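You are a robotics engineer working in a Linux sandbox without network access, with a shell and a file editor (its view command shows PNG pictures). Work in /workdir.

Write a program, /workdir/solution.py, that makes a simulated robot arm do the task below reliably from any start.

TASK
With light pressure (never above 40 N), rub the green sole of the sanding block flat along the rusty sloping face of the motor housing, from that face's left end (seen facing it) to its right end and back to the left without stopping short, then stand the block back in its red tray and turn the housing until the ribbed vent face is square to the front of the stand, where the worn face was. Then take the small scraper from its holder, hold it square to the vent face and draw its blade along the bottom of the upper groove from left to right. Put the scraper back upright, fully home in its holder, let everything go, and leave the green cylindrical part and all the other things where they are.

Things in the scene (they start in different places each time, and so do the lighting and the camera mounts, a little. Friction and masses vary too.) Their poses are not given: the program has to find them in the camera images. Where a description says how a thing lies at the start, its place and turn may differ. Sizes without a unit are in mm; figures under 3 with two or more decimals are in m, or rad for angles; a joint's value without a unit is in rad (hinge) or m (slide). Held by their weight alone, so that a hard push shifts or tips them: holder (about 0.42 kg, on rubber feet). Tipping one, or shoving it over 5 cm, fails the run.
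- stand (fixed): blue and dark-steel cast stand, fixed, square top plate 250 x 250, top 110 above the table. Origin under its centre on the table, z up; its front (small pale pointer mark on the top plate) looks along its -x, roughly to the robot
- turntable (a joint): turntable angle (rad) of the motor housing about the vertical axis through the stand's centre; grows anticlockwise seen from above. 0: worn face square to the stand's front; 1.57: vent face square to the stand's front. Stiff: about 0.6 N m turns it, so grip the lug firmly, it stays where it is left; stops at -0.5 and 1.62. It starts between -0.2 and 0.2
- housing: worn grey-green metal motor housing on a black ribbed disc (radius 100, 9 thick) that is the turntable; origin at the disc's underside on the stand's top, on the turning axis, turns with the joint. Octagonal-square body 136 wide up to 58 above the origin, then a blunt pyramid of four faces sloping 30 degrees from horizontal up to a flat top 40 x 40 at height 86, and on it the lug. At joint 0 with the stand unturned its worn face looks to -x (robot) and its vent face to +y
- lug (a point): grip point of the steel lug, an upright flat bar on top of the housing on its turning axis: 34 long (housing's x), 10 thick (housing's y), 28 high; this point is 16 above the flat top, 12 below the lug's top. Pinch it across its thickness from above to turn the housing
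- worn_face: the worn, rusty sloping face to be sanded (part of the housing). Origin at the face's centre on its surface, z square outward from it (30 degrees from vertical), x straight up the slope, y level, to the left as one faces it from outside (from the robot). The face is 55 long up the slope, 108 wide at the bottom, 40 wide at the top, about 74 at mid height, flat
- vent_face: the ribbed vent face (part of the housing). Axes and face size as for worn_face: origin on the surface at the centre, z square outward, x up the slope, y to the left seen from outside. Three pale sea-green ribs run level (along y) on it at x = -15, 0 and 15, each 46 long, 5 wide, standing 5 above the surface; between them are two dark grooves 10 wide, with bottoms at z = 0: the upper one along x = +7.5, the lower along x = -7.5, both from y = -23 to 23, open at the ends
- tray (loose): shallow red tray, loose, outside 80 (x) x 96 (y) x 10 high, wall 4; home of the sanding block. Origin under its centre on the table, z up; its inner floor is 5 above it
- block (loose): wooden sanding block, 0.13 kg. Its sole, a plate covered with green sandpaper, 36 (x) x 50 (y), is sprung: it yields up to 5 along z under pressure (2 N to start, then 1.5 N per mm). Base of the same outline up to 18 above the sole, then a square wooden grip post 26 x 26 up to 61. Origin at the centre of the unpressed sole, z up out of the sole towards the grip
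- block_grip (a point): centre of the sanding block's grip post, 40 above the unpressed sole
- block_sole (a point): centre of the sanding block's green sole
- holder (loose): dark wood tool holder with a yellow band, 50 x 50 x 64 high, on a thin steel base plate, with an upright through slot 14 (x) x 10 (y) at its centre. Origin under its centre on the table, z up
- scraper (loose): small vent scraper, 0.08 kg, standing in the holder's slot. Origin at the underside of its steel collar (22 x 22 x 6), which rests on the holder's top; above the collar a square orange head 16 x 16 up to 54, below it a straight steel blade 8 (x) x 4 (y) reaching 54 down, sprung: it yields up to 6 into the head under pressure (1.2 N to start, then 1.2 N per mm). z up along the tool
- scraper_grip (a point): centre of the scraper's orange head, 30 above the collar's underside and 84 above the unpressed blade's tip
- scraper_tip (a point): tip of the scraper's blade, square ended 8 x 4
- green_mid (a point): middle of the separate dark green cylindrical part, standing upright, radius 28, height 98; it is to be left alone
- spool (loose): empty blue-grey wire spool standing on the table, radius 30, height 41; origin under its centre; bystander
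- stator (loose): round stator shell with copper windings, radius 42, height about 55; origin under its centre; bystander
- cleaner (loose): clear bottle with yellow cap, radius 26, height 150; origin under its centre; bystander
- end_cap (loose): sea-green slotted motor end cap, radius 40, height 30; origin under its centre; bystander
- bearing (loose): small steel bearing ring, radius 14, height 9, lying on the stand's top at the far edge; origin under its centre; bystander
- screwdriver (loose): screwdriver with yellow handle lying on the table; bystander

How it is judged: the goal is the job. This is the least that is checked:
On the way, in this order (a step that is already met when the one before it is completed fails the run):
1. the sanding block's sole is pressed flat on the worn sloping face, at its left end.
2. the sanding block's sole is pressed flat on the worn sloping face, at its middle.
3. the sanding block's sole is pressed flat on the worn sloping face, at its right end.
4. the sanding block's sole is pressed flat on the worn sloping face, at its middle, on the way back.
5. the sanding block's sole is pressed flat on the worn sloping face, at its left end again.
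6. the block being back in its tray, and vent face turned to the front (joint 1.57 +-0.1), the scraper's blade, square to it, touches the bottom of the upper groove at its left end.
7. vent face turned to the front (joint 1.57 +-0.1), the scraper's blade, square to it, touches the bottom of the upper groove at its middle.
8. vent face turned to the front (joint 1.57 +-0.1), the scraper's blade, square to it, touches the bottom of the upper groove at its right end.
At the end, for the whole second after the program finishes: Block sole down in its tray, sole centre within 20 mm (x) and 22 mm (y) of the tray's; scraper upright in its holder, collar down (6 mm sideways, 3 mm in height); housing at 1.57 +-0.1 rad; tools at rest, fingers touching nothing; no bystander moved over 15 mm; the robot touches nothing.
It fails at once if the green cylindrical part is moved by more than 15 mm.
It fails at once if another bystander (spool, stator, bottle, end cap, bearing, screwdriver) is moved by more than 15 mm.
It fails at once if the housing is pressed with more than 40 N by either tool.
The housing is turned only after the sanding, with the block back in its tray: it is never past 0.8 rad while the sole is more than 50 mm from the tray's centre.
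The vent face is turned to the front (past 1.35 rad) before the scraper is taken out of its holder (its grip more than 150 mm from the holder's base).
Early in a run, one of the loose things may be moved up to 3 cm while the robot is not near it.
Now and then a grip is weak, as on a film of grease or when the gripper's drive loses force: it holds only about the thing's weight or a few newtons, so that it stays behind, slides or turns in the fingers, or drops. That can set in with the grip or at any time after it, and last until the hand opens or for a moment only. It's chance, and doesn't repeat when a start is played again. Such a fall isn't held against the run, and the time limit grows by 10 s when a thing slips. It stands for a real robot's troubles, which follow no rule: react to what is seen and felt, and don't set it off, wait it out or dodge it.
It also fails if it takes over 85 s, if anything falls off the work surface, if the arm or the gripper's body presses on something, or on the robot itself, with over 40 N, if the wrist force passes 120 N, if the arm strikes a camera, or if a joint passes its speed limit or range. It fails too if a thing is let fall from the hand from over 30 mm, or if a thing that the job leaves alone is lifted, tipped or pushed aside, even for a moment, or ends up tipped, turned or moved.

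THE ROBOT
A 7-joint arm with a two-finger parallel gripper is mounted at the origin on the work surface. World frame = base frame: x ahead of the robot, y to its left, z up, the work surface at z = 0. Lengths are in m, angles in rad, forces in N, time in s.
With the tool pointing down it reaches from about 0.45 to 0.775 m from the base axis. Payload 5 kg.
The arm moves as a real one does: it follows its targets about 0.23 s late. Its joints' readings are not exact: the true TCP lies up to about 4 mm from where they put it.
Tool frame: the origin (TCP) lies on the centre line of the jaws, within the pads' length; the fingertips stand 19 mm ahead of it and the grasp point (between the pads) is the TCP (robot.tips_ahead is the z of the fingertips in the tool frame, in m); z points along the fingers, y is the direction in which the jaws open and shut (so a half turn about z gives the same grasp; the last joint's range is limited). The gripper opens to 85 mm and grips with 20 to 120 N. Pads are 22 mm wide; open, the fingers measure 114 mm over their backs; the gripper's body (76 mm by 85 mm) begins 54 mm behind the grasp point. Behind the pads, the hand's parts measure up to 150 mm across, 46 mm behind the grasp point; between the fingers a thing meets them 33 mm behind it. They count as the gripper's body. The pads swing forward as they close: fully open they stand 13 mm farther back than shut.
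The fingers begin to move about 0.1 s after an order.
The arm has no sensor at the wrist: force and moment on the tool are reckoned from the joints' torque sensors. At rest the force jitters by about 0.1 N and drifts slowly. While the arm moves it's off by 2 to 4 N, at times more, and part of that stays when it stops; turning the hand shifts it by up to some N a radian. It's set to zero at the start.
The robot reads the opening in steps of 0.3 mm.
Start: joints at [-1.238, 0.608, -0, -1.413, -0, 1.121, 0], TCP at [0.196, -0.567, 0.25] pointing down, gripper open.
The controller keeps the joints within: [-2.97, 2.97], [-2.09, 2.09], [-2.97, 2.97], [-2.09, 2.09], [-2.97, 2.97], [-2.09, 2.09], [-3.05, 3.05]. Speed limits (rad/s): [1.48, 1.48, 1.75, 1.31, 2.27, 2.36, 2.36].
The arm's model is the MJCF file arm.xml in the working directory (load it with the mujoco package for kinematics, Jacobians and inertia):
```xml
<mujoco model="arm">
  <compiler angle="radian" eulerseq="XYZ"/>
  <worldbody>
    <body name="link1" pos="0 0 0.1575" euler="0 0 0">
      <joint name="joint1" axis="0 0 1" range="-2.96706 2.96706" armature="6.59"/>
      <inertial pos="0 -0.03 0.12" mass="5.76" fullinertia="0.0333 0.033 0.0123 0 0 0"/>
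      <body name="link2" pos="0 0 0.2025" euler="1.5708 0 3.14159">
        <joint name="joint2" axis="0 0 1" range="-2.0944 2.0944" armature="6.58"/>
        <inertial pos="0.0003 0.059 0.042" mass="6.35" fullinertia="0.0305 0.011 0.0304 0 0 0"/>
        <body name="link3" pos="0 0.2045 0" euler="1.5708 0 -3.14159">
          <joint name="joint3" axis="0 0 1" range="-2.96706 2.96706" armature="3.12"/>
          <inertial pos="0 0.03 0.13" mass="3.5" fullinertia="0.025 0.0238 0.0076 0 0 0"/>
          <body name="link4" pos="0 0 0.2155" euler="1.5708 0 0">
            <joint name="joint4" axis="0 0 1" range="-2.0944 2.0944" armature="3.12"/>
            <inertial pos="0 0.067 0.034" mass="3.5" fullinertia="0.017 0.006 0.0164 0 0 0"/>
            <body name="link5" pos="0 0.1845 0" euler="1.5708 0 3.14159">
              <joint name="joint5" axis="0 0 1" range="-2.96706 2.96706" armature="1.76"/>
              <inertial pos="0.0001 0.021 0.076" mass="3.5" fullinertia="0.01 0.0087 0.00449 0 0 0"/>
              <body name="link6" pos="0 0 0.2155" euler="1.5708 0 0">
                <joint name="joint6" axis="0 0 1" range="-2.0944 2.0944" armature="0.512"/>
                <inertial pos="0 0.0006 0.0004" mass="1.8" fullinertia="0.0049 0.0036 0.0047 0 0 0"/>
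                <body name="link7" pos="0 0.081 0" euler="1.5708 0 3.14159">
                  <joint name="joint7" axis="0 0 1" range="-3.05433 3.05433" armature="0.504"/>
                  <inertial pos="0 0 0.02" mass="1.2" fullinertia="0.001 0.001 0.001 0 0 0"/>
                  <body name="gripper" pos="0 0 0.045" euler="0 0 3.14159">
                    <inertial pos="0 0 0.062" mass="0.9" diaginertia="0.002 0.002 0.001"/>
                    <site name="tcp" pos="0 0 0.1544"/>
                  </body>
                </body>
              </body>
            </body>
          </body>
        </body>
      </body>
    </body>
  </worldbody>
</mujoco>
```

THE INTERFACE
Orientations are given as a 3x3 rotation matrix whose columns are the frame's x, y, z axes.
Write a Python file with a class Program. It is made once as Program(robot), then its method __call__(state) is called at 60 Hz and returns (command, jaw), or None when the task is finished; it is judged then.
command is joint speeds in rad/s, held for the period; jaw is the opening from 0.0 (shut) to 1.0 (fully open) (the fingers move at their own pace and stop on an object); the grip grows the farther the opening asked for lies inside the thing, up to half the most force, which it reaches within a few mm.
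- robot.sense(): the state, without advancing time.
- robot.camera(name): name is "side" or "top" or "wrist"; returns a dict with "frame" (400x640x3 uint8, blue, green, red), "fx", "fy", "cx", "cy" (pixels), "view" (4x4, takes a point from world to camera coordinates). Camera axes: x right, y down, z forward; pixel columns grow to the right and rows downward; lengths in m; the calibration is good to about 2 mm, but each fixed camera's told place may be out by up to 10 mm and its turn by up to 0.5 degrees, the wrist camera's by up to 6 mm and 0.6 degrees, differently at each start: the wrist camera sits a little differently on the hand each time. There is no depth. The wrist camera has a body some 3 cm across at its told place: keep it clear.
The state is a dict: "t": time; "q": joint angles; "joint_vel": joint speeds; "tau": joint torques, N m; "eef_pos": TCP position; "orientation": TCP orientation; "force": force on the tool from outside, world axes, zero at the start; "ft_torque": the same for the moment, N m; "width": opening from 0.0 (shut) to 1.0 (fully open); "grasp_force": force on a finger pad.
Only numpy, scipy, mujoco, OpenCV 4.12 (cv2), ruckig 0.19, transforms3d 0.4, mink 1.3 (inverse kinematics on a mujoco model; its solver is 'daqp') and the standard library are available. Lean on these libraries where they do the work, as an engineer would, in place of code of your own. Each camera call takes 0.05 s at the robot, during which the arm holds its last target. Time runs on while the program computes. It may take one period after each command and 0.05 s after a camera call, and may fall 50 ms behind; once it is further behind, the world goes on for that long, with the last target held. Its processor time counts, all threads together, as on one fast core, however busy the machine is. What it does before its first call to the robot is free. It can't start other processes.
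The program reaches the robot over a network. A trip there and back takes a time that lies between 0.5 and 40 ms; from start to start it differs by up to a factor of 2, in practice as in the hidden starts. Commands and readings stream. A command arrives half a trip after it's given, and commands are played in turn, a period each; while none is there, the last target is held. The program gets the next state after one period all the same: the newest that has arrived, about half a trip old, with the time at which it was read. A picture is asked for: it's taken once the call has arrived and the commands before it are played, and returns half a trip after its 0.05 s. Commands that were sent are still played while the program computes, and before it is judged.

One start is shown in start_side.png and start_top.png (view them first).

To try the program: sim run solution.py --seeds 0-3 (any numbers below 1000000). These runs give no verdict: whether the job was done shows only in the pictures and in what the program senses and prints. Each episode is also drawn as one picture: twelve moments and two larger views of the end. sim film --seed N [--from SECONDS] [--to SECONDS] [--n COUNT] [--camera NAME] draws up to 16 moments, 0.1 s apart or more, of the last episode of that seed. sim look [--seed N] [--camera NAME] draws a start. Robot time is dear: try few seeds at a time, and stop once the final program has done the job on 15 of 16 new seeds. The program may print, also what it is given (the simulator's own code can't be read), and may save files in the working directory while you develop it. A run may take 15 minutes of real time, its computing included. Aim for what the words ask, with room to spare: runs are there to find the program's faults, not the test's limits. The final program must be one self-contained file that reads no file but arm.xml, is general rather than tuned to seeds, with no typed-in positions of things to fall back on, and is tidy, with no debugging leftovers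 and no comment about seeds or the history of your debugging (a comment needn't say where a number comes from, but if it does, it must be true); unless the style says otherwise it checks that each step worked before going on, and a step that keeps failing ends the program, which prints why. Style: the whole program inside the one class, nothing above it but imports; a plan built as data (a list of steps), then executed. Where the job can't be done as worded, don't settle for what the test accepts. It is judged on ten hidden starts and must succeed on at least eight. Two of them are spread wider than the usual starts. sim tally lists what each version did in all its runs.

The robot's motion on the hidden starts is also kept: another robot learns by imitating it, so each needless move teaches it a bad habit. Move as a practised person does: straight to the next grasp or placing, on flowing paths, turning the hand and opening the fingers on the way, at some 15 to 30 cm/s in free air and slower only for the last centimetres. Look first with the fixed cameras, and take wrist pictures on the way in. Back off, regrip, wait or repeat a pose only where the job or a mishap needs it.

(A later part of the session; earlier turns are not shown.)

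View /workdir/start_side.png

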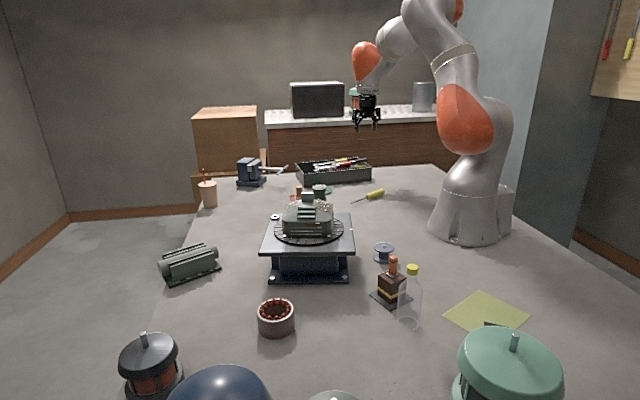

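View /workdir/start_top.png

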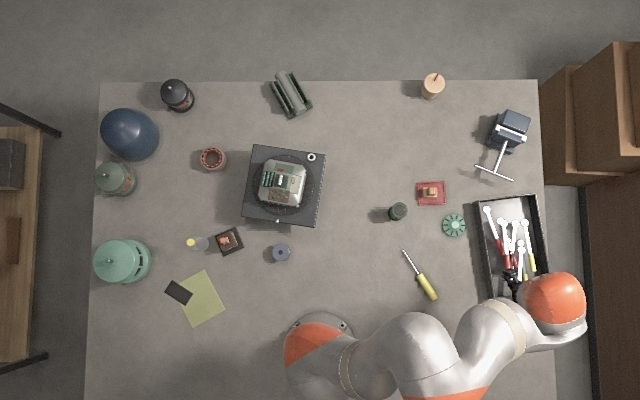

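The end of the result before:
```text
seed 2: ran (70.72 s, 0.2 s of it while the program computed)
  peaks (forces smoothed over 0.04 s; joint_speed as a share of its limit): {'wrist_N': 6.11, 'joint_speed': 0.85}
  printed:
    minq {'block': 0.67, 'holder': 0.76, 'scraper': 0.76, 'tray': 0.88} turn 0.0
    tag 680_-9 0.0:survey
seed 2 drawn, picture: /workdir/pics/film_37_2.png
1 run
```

```bash
cd /workdir; cat > dev/t10.py <<'E'
import sys,glob; sys.path[:0]=['.','dev']
from solution import *; import pickle
from scipy.optimize import minimize
np.set_printoptions(precision=1,suppress=True,linewidth=170); cv2.setNumThreads(1)
s=Program(None)
def rbox(hx,hy,z0,z1,r): return np.vstack([s.box(hx-r*a,hy-r*b,z0+r*c,z1-r*c) for a,b,c in ((0,.6,.6),(.6,0,.6),(.6,.6,0))])
SOL={'block':[rbox(18,25,-29,-22,2),rbox(13,13,-23,21,3)],'scraper':[rbox(8,8,-24,24,2)]}
def evidence(p,name):
    red,yellow,light=cv2.split(s.tints(p)[120:,240:500])
    if name=='block': L=np.minimum((red+yellow-.05)/.16,yellow/.09)
    else: L=np.minimum((red+yellow-.2)/.25,(yellow-.03)/.1)
    lit=np.clip((light+1.7)/.5,0,1)
    return lit*(np.clip(L,0,1)-.5)-.1*(1-lit)
def G(x): return s.frame((x[0]/1000,0,x[1]/1000),(0,np.radians(x[2]),0))@s.frame(rotvec=(np.pi,0,0))
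def mask(p,name,q,x):
    m=np.zeros((280,260),np.uint8); T=p['hand']@G(x)@q
    for sol in SOL[name]:
        uv=s.project(p,s.apply(T,sol))-(240,120); cv2.fillConvexPoly(m,cv2.convexHull(np.int32(uv*16)),255,cv2.LINE_AA,4)
    return m
def est(p,name,q,x0):
    E=evidence(p,name).astype(np.float32); tot=E.clip(0)[60:200].sum()+1
    def f(x): return -float(np.vdot(E,mask(p,name,q,x).astype(np.float32)))/255/1000+.0002*x[0]**2
    C=[np.array([0,z,a]) for z in range(-12,28,6) for a in range(-20,61,10)]
    x=min(C,key=f); r=minimize(f,x,method='Nelder-Mead',options=dict(initial_simplex=x+np.vstack([[0,0,0],np.diag([2,3,6])]),xatol=.2,fatol=1)); 
    m=mask(p,name,q,r.x)>128
    return r.x,r.nfev,(E[m]>0).mean(),E
def tip(name,x): return s.apply(G(x),np.array([0,0,-s.tools[name].length]))[[0,2]]*1000
ims=[]
for fn in sys.argv[1:]:
  D=pickle.load(open(fn,'rb'))
  for p in D['pics']:
    name,g,q=p['grip']
    if not name: continue
    x0=np.array([g[0,3]*1000,g[2,3]*1000,np.degrees(np.arctan2(-g[0,2],-g[2,2]))]); t=time.process_time(); x,n,c,E=est(p,name,q,x0)
    print(fn[7:-4],round(p['t'],1),name,p['step'][:6],x0,'err',x-x0,'tip',tip(name,x)-tip(name,x0),n,round(c,2),round(time.process_time()-t,3))
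    a=p['frame'][120:,240:500].copy(); b=cv2.cvtColor(np.uint8(E*250+128),8)
    for xx,col in((x0,(255,255,0)),(x,(0,0,255))): cv2.drawContours(b,cv2.findContours(np.uint8(mask(p,name,q,xx)>128),0,1)[0],-1,col)
    ims.append(np.hstack([a[:230,30:230],b[:230,30:230]]))
ims=ims[:40]
while len(ims)%4: ims.append(ims[0]*0)
cv2.imwrite('pics/a.png',np.vstack([np.hstack(ims[i:i+4]) for i in range(0,len(ims),4)]))
E
OMP_NUM_THREADS=1 python dev/t10.py data/g_1.pkl
```

View /workdir/pics/a.png

```text
1 4.5 block seated [ 0.8  2.9 15. ] err [ 4.5 -4.2 -6. ] tip [ 0.4 -3.4] 67 0.88 0.048
1 5.4 block lifted [ 0.8  2.9 15. ] err [0.3 1.7 2.8] tip [2.2 1.2] 48 0.89 0.039
1 7.9 block seated [ 0.  0. 15.] err [ 2.5 -1.3 -0.5] tip [ 2.2 -1.2] 48 0.88 0.04
1 8.8 block lifted [ 0.  0. 15.] err [0.4 1.7 3.7] tip [2.9 0.9] 40 0.86 0.033
1 11.3 block seated [ 2.3  8.7 15. ] err [ 4.8 -5.4 -6.4] tip [ 0.4 -4.4] 66 0.91 0.039
1 12.2 block lifted [ 2.3  8.7 15. ] err [0.6 1.5 2.5] tip [2.3 1. ] 47 0.93 0.035
1 14.8 block seated [ 4.7 17.4 15. ] err [ 5.7 -7.2 -6.7] tip [ 1.1 -6.3] 62 0.94 0.046
1 15.7 block lifted [ 4.7 17.4 15. ] err [ 1.7 -0.1 -0.9] tip [1.1 0.1] 63 0.95 0.039
1 18.5 block seated [ 0.  3. -0.] err [0.1 1.9 0.2] tip [0.2 1.9] 44 0.83 0.033
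1 19.4 block lifted [ 0.  3. -0.] err [-0.3  2.4  1.3] tip [0.6 2.4] 44 0.8 0.037
1 22.7 block seated [ 1.5  2.6 30. ] err [ 10.  -10.8 -21.7] tip [-4.3 -5.8] 67 0.87 0.041
1 23.6 block lifted [ 1.5  2.6 30. ] err [ 4.3 -2.6 -8.6] tip [-1.1  0. ] 69 0.89 0.038
1 27.0 block seated [  2.3   7.8 -12. ] err [0.3 1.5 0.8] tip [0.9 1.6] 53 0.8 0.036
1 27.9 block lifted [  2.3   7.8 -12. ] err [-0.1  2.6  0.3] tip [0.1 2.6] 60 0.8 0.04
1 31.6 block seated [-0.7  3.7 42. ] err [ 13.9 -13.2 -34.5] tip [-7.7 -3.3] 70 0.85 0.04
1 32.5 block lifted [-0.7  3.7 42. ] err [ 3.6 -1.3 -4.3] tip [1.3 0.6] 69 0.88 0.039
1 39.9 scraper seated [ 0.8  2.9 15. ] err [  2.4  -2.9 -11.3] tip [-13.9  -0.2] 49 0.7 0.03
1 40.8 scraper lifted [ 0.8  2.9 15. ] err [  2.   -2.7 -10.7] tip [-13.5  -0. ] 40 0.69 0.028
1 43.2 scraper seated [ 0.  0. 15.] err [  2.5  -1.4 -11.5] tip [-14.    1.3] 48 0.7 0.029
1 44.1 scraper lifted [ 0.  0. 15.] err [  2.4  -1.2 -11.6] tip [-14.4   1.5] 45 0.7 0.029
1 46.7 scraper seated [ 2.3  8.7 15. ] err [ 1.4 -2.6 -7.8] tip [-9.8 -0.4] 50 0.75 0.032
1 47.6 scraper lifted [ 2.3  8.7 15. ] err [ 1.  -1.9 -8.2] tip [-10.8   0.4] 51 0.73 0.029
1 50.1 scraper seated [ 4.7 17.4 15. ] err [ 0.7 -1.7 -5.6] tip [-7.4  0.1] 58 0.79 0.03
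1 51.0 scraper lifted [ 4.7 17.4 15. ] err [-0.9  1.2 -3.7] tip [-6.2  2.4] 56 0.76 0.032
1 53.9 scraper seated [ 0.  3. -0.] err [ 0.7 -1.5 -5.7] tip [-7.6 -1.9] 41 0.75 0.028
1 54.8 scraper lifted [ 0.  3. -0.] err [ 0.7 -1.5 -6. ] tip [-8.  -1.9] 40 0.74 0.028
1 57.9 scraper seated [ 1.5  2.6 30. ] err [  3.2  -1.9 -17.2] tip [-20.1   7.3] 51 0.67 0.03
1 58.8 scraper lifted [ 1.5  2.6 30. ] err [  2.5  -0.1 -16.9] tip [-20.4   9. ] 51 0.67 0.029
1 62.1 scraper seated [  2.3   7.8 -12. ] err [-0.7 -0.  -3.5] tip [-5.6 -1.2] 55 0.78 0.048
1 63.0 scraper lifted [  2.3   7.8 -12. ] err [-1.4  0.5 -4.1] tip [-7.2 -1. ] 48 0.76 0.052
1 66.4 scraper seated [-0.7  3.7 42. ] err [  4.7  11.2 -41.7] tip [-51.1  32.7] 51 0.71 0.054
1 67.3 scraper lifted [-0.7  3.7 42. ] err [  5.   10.8 -41.4] tip [-50.3  32.4] 57 0.69 0.053
```

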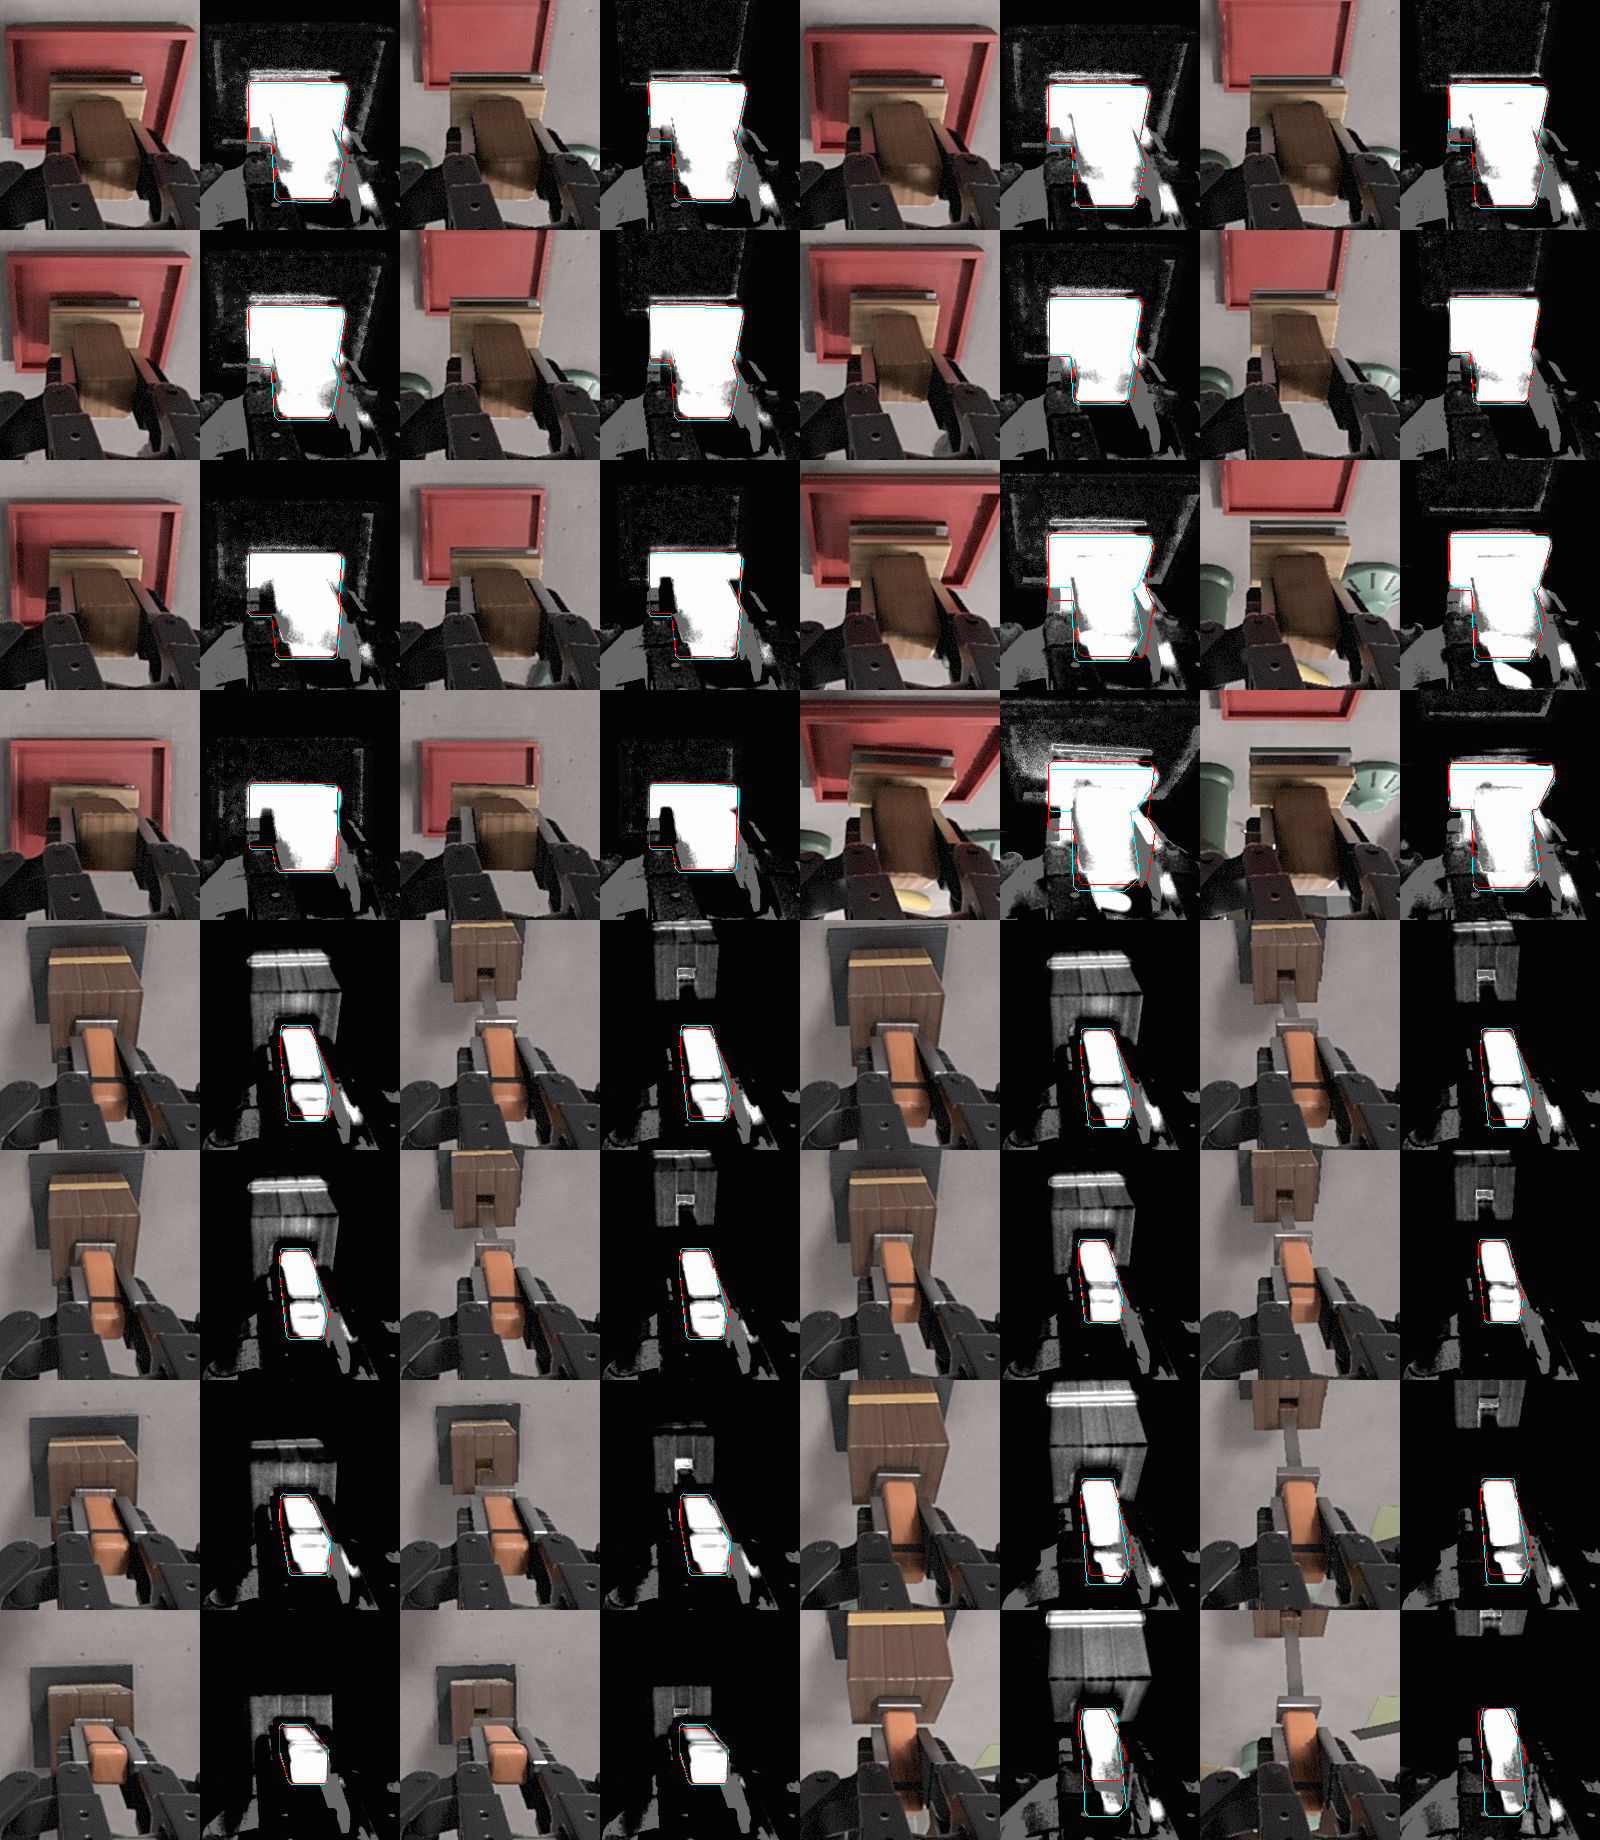

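```bash
cd /workdir; python - <<'E'
import sys; sys.path.insert(0,'dev')
from ed import Ed
e=Ed()
e.between("    def see_grip(","    def slipped(",'''    def see_grip(self, pic):
        """Measure how the tool sits in the hand: between the pads it can only slide and pitch."""
        shape, hand = self.shapes["held " + self.held], pic["hand"]
        low, high = np.array([230, 60]), np.array([520, 400])
        maps = yield from self.evidence(pic, shape, low, high)
        x, z = self.grip[[0, 2], 3]
        pitch = self.pitch(self.grip)

        def best_of(pitches, xs, zs):
            shifts = np.array([(a, 0, b) for a in xs for b in zs])
            best = (-np.inf, None)
            for angle in pitches:
                grip = self.gripped(x, z, angle)
                points, layers, weights = self.probes(pic, shape, hand @ grip @ self.quarter)
                pixels = self.project(pic, points + (shifts @ hand[:3, :3].T)[:, None])
                u, v = (np.clip(pixels + 0.5, low, high - 1).astype(int) - low).T
                scores = weights @ maps[layers[:, None], v, u] - 3 * np.linalg.norm(shifts, axis=1) - 0.1 * abs(angle - pitch)
                best = max(best, (scores.max(), self.frame(shifts[scores.argmax()]) @ grip), key=lambda b: b[0])
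                yield
            return best

        nudges = np.linspace(-0.001, 0.001, 5)
        score, grip = yield from best_of([pitch], nudges, nudges)
        moved = yield from best_of(pitch + np.arange(-15, 14) * 0.05, np.arange(-9, 10) * 0.001, np.arange(-12, 19) * 0.0012)
        self.DBG = score, moved[0], grip, moved[1]
        if moved[0] > score + 0.04:
            score, grip = moved
        pose, quality = yield from self.refine(pic, shape, hand @ grip @ self.quarter, (0, 0), np.ravel(
            np.array([(0.0007, 0.0005, 0.0007), (0.004, 0.015, 0.004)]) @ np.abs(self.quarter[:3, :3])))
        self.DBG += (quality,)
        self.grip = np.linalg.inv(hand) @ pose @ self.quarter.T
        pic["screens"].append((shape.hulls, pose))
        return True

''')
e.between("    def squared(","    # ------------------------------------------------------------------ image",'''    def gripped(self, x, z, pitch):
        """A tool's pose between the pads. With a positive pitch its working end swings towards the camera."""
        return self.frame((x, 0, z), (0, pitch, 0)) @ np.diag([1.0, -1, -1, 1])

    @staticmethod
    def pitch(grip):
        return np.arctan2(-grip[0, 2], -grip[2, 2])

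''')
e.r('''        self.grip = np.linalg.inv(self.hand()) @ self.at[name] @ quarter.T
        self.grip = self.squared(self.grip)
''','''        grip = np.linalg.inv(self.hand()) @ self.at[name] @ quarter.T
        self.grip = self.gripped(grip[0, 3], grip[2, 3], self.pitch(grip))
''')
e.between("    def fit(self","    def refine(",'''    def fit(self, pic, name, guesses, reach, doubt, tries=1):
        """Match a shape to a picture. Gives its pose and the share of its visible edges that was found.

        reach: how far sideways from the guesses to search. doubt: how freely the pose may change,
        as standard deviations along and about the shape's own axes. tries: how many matches to refine.
        """
        shape, fits = self.shapes[name], [(guesses[0], 0.0)]
        for _, pose, shift in (yield from self.search(pic, shape, guesses, reach))[:tries]:
            fits.append((yield from self.refine(pic, shape, pose, shift, np.array(doubt))))
        return max(fits, key=lambda fit: fit[1])

    def search(self, pic, shape, guesses, reach):
        """For each guess, the shift in the picture at which the shape fits best: (score, guess, shift), best first."""
        views = []
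        for pose in guesses:
            points, layers, weights = self.probes(pic, shape, pose)
            if len(points):
                views.append((pose, np.round(self.project(pic, points)).astype(int), layers, weights))
            yield
        if not views:
            return []
        r = int(reach * pic["fx"] / max(self.apply(pic["view"], views[0][0][:3, 3])[2], 0.1)) + 1
        extent = np.vstack([view[1] for view in views])
        low = extent.min(axis=0) - r - 2
        maps = yield from self.evidence(pic, shape, low, extent.max(axis=0) + r + 3)
        windows = np.lib.stride_tricks.sliding_window_view(maps, (2 * r + 1,) * 2, axis=(1, 2))
        matches = []
        for pose, pixels, layers, weights in views:
            yield
            u, v = (pixels - low - r).T
            _, score, _, place = cv2.minMaxLoc(np.tensordot(np.float32(weights), windows[layers, v, u], 1))
            matches.append((score, pose, np.array(place) - r))
        return sorted(matches, key=lambda match: -match[0])

    def evidence(self, pic, shape, low, high):
        """Maps over a part of the picture: eight of edges by direction, and one of the shape's colour."""
        def crop(image):
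            return cv2.warpAffine(image, np.c_[np.eye(2), -low], (high - low).tolist(), flags=cv2.INTER_NEAREST,
                                  borderMode=cv2.BORDER_REPLICATE)

        image = cv2.GaussianBlur(np.float32(crop(pic["frame"])), (0, 0), 0.8)
        image = cv2.transform(cv2.sqrt(image * image + 900), np.float32(2 * np.eye(3) - 1 / 3))
        gx, gy = cv2.Sobel(image, -1, 1, 0, scale=1 / 8), cv2.Sobel(image, -1, 0, 1, scale=1 / 8)
        cos2, sin2 = (cv2.transform(g, np.full((1, 3), 1 / 3)) for g in (gx * gx - gy * gy, 2 * gx * gy))
        gain = 1 / (cv2.magnitude(cos2, sin2) + 16)
        yield
        maps = [cv2.GaussianBlur(np.maximum(cv2.addWeighted(cos2, np.cos(a), sin2, np.sin(a), 0) * gain, 0) ** 2, (0, 0), 1.0)
                for a in np.arange(8) * np.pi / 4]
        yield
        if shape.colour:
            maps.append(np.clip(shape.colour(*cv2.split(crop(self.tints(pic)))[:2]), 0, 1))
        return np.array(maps)

    def probes(self, pic, shape, pose):
        """The visible points by which a shape is scored, the map each is read from, and its weight."""
        seen, _, normals = self.outline(pic, shape, pose)
        if seen.sum() < 12:
            return [], [], []
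        directions = np.round(np.arctan2(normals[seen, 1], normals[seen, 0]) * 8 / np.pi).astype(int) % 8
        groups = [(self.apply(pose, shape.points[seen]), directions, 1.0)]
        for spots, weight in ((shape.paint, 0.5), (shape.bare, -0.3)):
            if len(spots):
                spots = self.apply(pose, spots)
                spots = spots[self.visible(pic, spots, [(shape.hulls, pose)])]
                groups.append((spots, np.full(len(spots), 8), weight))
        return (np.vstack([g[0] for g in groups]), np.concatenate([g[1] for g in groups]),
                np.concatenate([np.full(len(g[0]), g[2] / max(len(g[0]), 1)) for g in groups]))

''')
e.r("if seen.sum() < 15:","if seen.sum() < 12:")
e.between("        block = ([box","        pad_edges = [((10.2",'''        block = [box(17.6, 24.4, -39.8, -22.8), box(12, 12, -19, 20)]
        collar, blade = box(11, 11, -30, -24), box(4, 2, -84, -30)
        scraper = [collar, box(7.4, 7.4, -24, 23.5), blade]
        head = ring(collar[4:]) + ring(rect(7.6, 7.6, 23.5)) + uprights(box(7.4, 7.4, -23, 22))

        def wood(red, yellow):
            return 9 * yellow

        def orange(red, yellow):
            return 4 * (red + yellow) - 1

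''')
e.between('''            "block": self.shape(''','''            # the hand's outer''','''            "block": self.shape(
                rings(rect(17.7, 24.7, -22), rect(12.3, 12.3, 20.4)) + uprights(box(12.2, 12.2, -19, 18)), 0.003, block,
                wood, np.vstack([rect(15, 21, -22), rect(5, 21, -22), rect(7, 7, 21), band(13, 13, -14, 0, 14)])),
            "held block": self.shape(
                rings(rect(17.7, 24.5, -40), rect(17.8, 24.4, -28.4), rect(11.3, 11.3, -22), rect(12.2, 12.2, 20.2))
                + ring(rect(17.7, 24.5, -23))[1::2] * 2 + uprights(box(17.6, 24.4, -30, -22)), 0.003, block,
                wood, np.vstack([band(18, 25, -26), band(15, 22, -22), rect(15, 22, -22), band(9, 9, 21)]), band(18, 25, -33, -37)),
            "scraper": self.shape(head, 0.003, scraper, orange, np.vstack([rect(4, 4, 24), band(8, 8, -18, -5, 8)])),
            "held scraper": self.shape(
                rings(collar[:4], collar[4:], rect(7.3, 7.3, -24), rect(8.1, 8.1, 14), rect(8.1, 8.1, 17), rect(7.6, 7.6, 23.5))
                + uprights(collar) + uprights(blade) + ring(blade[:4]) * 3, 0.003, scraper,
                orange, np.vstack([band(8, 8, -21, 11, 20), rect(4, 4, 24)]), np.vstack([band(11, 11, -25, -28), band(8, 8, 15.5)])),
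''')
e.between("        def sides(","        rim =",'''        def rings(*outlines):
            return [edge for corners in outlines for edge in ring(corners)]

        def band(half_x, half_y, *heights):
            return np.vstack([rect(a * half_x, b * half_y, z) for a, b in ((1, 0.2), (1, 0.6), (0.2, 1), (0.6, 1)) for z in heights])

''')
e.r("[edge for corners in (rim, rect(16.2, 4.4, 114), *markings) for edge in ring(corners)]","rings(rim, rect(16.2, 4.4, 114), *markings)")
e.between('''            "tray": self.shape(''','''            "block": self.shape(''','''            "tray": self.shape(
                rings(rect(40, 48, 10), rect(36, 44, 10)), 0.006, [],
                lambda red, yellow: 3 * (red - 2 * np.abs(yellow)), band(38, 46, 10)),
            "holder": self.shape(
                rings(rect(25, 25, 64), rect(40, 40, 3)) + uprights(box(25, 25, 3, 64)), 0.005, [box(25, 25, 3, 64)],
                lambda red, yellow: 6 * red, band(21, 21, 64)),
''')
e.r("solids=(), paint=np.zeros((0, 3)), colour=None","solids=(), colour=None, paint=(), bare=()")
e.r("paint=paint, colour=colour","colour=colour, paint=paint, bare=bare")
e.r("[self.box(40, 45, -150, -50)]","[self.box(37, 42, -150, -90), self.box(9, 42, -90, -56)]")
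e.r("(20, 45, -5, -70, -36)","(20, 45, -1, -70, -36)")
e.r("(0.004, 0.004, 0.004, 1e-4, 1e-4, 0.006)))","(0.004, 0.004, 0.004, 1e-4, 1e-4, 0.006), 6))")
e.save()
E
cat > dev/t11.py <<'E'
import sys,glob; sys.path[:0]=['.','dev']
from solution import *; import pickle
np.set_printoptions(precision=1,suppress=True,linewidth=170,sign=' ')
s=Program(None); ims=[]
vec=lambda g:np.array([g[0,3]*1000,g[2,3]*1000,np.degrees(s.pitch(g))])
tip=lambda n,g:s.apply(g,np.array([0,0,-s.tools[n].length]))[[0,2]]*1000
for fn in sys.argv[2:]:
  D=pickle.load(open(fn,'rb'))
  for p in D['pics']:
    name,g,q=p['grip']
    if not name or p['step']=='seated' or name[0] not in sys.argv[1]: continue
    s.held,s.quarter=name,q; s.grip=s.gripped(.0008,.003,.262) if 'g_' in fn else g; s.state={'width':p['w']/.085}; p['screens']=[(s.finger_hulls(),p['hand'])]; t=time.process_time()
    ok=s.complete(s.see_grip(p)); a,b,g1,g2,qq=s.DBG
    print(fn[7:-4],round(p['t'],1),name,vec(g),'err',vec(s.grip)-vec(g),'tip',tip(name,s.grip)-tip(name,g),f'{a:.2f} {b:.2f} q{qq:.2f}','moved',vec(g2)-vec(g),round(time.process_time()-t,2))
    p['screens'].pop(); M=np.array([[2.,0,-2*290],[0,2,-2*130]]); im=cv2.warpAffine(p['frame'],M,(300,440),flags=2)
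    seen,uv,_=s.outline(p,s.shapes['held '+name],p['hand']@(g if 'g_' in fn else s.grip)@q)
    for u in uv[seen]: cv2.circle(im,tuple(((M@np.r_[u,1])*8).astype(int).tolist()),5,(0,255,0),-1,cv2.LINE_AA,3)
    ims.append(im)
ims=ims[:24]
while len(ims)%6: ims.append(ims[0]*0)
cv2.imwrite('pics/a.png',np.vstack([np.hstack(ims[i:i+6]) for i in range(0,len(ims),6)]))
E
OMP_NUM_THREADS=1 python dev/t11.py bs data/g_1.pkl data/r_627_-4.pkl data/r_629_91.pkl
```

View /workdir/pics/a.png

```text
1 5.4 block [  0.8   2.9  15. ] err [-0.4 -0.1 -0.1] tip [-0.5 -0.1] 0.91 0.91 q0.81 moved [ 0.   0.1  0. ] 0.48
1 8.8 block [  0.   0.  15.] err [-0.1  1.8  0.1] tip [-0.1  1.8] 0.96 0.96 q0.54 moved [-0.2  1.8  0. ] 0.48
1 12.2 block [  2.3   8.7  15. ] err [-1.6  2.7  2.8] tip [ 0.3  2.2] 0.60 0.89 q0.80 moved [-1.5  2.7  2.9] 0.56
1 15.7 block [  4.7  17.4  15. ] err [ 0.8 -1.3 -2.9] tip [-1.2 -0.8] 0.35 0.89 q0.72 moved [ 1.1 -1.2 -2.9] 0.5
1 19.4 block [ 0.  3. -0.] err [ 0.8 -0.  -2.3] tip [-0.8 -0. ] 0.68 0.85 q0.48 moved [ 0.8  0.  -2.2] 0.5
1 23.6 block [  1.5   2.6  30. ] err [ 8.3  6.3 -6.1] tip [ 4.5  8.2] 0.66 0.97 q0.74 moved [ 8.3  6.4 -6.4] 0.55
1 27.9 block [  2.3   7.8 -12. ] err [ 0.8  0.1  1.3] tip [ 1.7  0.2] 0.47 0.88 q0.44 moved [ 0.5 -0.   1.2] 0.54
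1 32.5 block [-0.7  3.7 42. ] err [ 10.   11.2 -18.4] tip [-0.7 18.1] 0.57 0.83 q0.52 moved [ 10.5  11.3 -18.4] 0.56
1 40.8 scraper [  0.8   2.9  15. ] err [ 0.4 -2.1 -5.3] tip [-7.3 -0.5] 0.70 0.81 q0.54 moved [ 0.  -2.3 -5.7] 0.43
1 44.1 scraper [  0.   0.  15.] err [ 0.9 -3.  -5.5] tip [-7.  -1.3] 0.57 0.78 q0.51 moved [ 0.8 -3.  -5.7] 0.42
1 47.6 scraper [  2.3   8.7  15. ] err [-1.6  0.4 -6. ] tip [-10.2   2.2] 0.58 0.79 q0.41 moved [-1.5  0.3 -5.7] 0.44
1 51.0 scraper [  4.7  17.4  15. ] err [ 1.7 -5.8 -5.5] tip [-6.2 -4.1] 0.38 0.76 q0.53 moved [ 1.1 -6.  -5.7] 0.4
1 54.8 scraper [ 0.  3. -0.] err [-2.1  2.5 -2. ] tip [-5.   2.4] 0.32 0.66 q0.42 moved [-2.2  2.4 -2.2] 0.4
1 58.8 scraper [  1.5   2.6  30. ] err [-0.9  0.2 -3.4] tip [-5.2  2.6] 0.51 0.76 q0.61 moved [-0.7  0.4 -3.5] 0.4
1 63.0 scraper [  2.3   7.8 -12. ] err [ 1.4 -2.4 -1.8] tip [-1.1 -3. ] 0.23 0.73 q0.52 moved [ 1.5 -2.4 -1.6] 0.48
1 67.3 scraper [-0.7  3.7 42. ] err [  8.   19.5 -62. ] tip [-76.9  36.1] 0.52 0.88 q0.58 moved [  8.5  19.7 -61.4] 0.43
627_-4 5.5 block [  0.8   2.9  15. ] err [  5.9  10.8 -22.7] tip [-9.8 11.8] 0.88 0.93 q0.63 moved [  6.   10.8 -22.9] 0.49
627_-4 6.1 block [  0.5   3.   14.9] err [  5.9  12.  -22.7] tip [-9.9 12.9] 0.86 0.93 q0.58 moved [  6.   12.  -22.9] 0.53
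627_-4 12.2 block [  0.5   2.9  14.9] err [  8.3  10.9 -31.7] tip [-13.5  10.5] 0.78 0.94 q0.80 moved [  8.   10.8 -31.5] 0.51
627_-4 13.1 block [  0.5   2.9  14.9] err [ 0.9 -8.4 -8.8] tip [-5.1 -7.3] 0.79 0.98 q0.78 moved [ 1.  -8.4 -8.6] 0.52
627_-4 19.0 block [  0.8   2.9  15. ] err [  5.9  10.8 -22.7] tip [-9.8 11.8] 0.87 0.93 q0.51 moved [  6.   10.8 -22.9] 0.53
627_-4 19.6 block [  0.6   2.9  14.9] err [  5.9  11.9 -22.7] tip [-9.9 12.9] 0.86 0.93 q0.59 moved [  6.   12.  -22.9] 0.51
627_-4 25.1 block [  0.6   2.9  14.9] err [  5.9  12.  -22.9] tip [-10.   12.9] 0.86 0.93 q0.60 moved [  6.   12.  -22.9] 0.54
627_-4 26.6 block [  0.6   2.9  14.9] err [ 0.   0.1 -0.1] tip [-0.1  0.1] 0.91 0.92 q0.63 moved [ 4.  -4.8 -8.6] 0.52
627_-4 27.5 block [  0.6   2.9  14.8] err [ 0.1  0.3 -0.3] tip [-0.2  0.3] 0.93 0.94 q0.81 moved [ 4.  -4.8 -8.6] 0.48
627_-4 40.4 scraper [  0.8   3.   15. ] err [ 0.8 -1.2 -3. ] tip [-3.4 -0.2] 0.81 0.87 q0.56 moved [ 1.  -1.2 -2.9] 0.43
627_-4 40.8 scraper [  0.8   3.   15. ] err [-0.   1.  -2.7] tip [-3.9  1.9] 0.76 0.84 q0.61 moved [ 0.   1.2 -2.9] 0.45
627_-4 44.2 scraper [  0.7   3.   15. ] err [ 1.  -1.1 -2.8] tip [-3.1 -0.2] 0.72 0.84 q0.61 moved [ 1.  -1.2 -2.9] 0.44
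627_-4 45.3 scraper [  0.6   2.9  15. ] err [ 0.   1.1 -2.6] tip [-3.7  2. ] 0.79 0.83 q0.53 moved [ 0.   1.2 -2.9] 0.4
627_-4 46.1 scraper [  0.6   2.9  15. ] err [ 0.1 -1.2 -8.3] tip [-11.8   1.1] 0.47 0.61 q0.37 moved [ 0.  -1.2 -8.6] 0.41
629_91 6.0 block [  0.8   2.9  15. ] err [ 2.8 -1.3 -2.8] tip [ 0.9 -0.8] 0.93 0.99 q0.90 moved [ 3.  -1.2 -2.9] 0.46
629_91 6.7 block [  0.8   2.9  15. ] err [  9.3  -2.2 -17.2] tip [-2.6 -0.9] 0.75 0.89 q0.45 moved [  9.   -2.4 -17.2] 0.46
629_91 12.2 block [  0.8   2.9  15. ] err [  5.   18.  -19.7] tip [-8.7 19.2] 0.74 0.90 q0.59 moved [  5.   18.  -20.1] 0.45
629_91 13.7 block [  0.8   2.9  15. ] err [ 1.2  1.2 -0.4] tip [ 1.   1.2] 0.90 0.93 q0.88 moved [ 2.   0.  -2.9] 0.49
629_91 14.6 block [  0.8   2.9  15. ] err [ 1.2  1.  -0.2] tip [ 1.1  1.1] 0.82 0.85 q0.79 moved [ 7.  -1.2 -8.6] 0.47
629_91 14.9 block [  0.8   2.9  15. ] err [ 1.2  0.5 -0.1] tip [ 1.2  0.5] 0.76 0.80 q0.70 moved [ 4.  -1.2  2.9] 0.44
629_91 26.8 scraper [  0.8   3.   15. ] err [-0.5 -0.5  0.4] tip [ 0.1 -0.6] 0.66 0.69 q0.77 moved [-1.   3.6  0. ] 0.45
629_91 27.8 scraper [  0.9   3.   15. ] err [ 0.   0.1 -5.8] tip [-8.3  1.9] 0.61 0.76 q0.36 moved [ 0.   0.  -5.7] 0.43
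629_91 31.6 scraper [  0.9   3.   15. ] err [ 0.8 -1.2 -3. ] tip [-3.6 -0.2] 0.70 0.81 q0.51 moved [ 1.  -1.2 -2.9] 0.46
629_91 32.3 scraper [  0.9   3.   15. ] err [-0.1  0.1 -6. ] tip [-8.6  1.9] 0.62 0.76 q0.51 moved [ 0.   0.  -5.7] 0.43
629_91 33.5 scraper [  1.    3.   15.1] err [-0.9  0.5  0.5] tip [-0.3  0.3] 0.71 0.74 q0.79 moved [-1.   3.6 -0. ] 0.42
```

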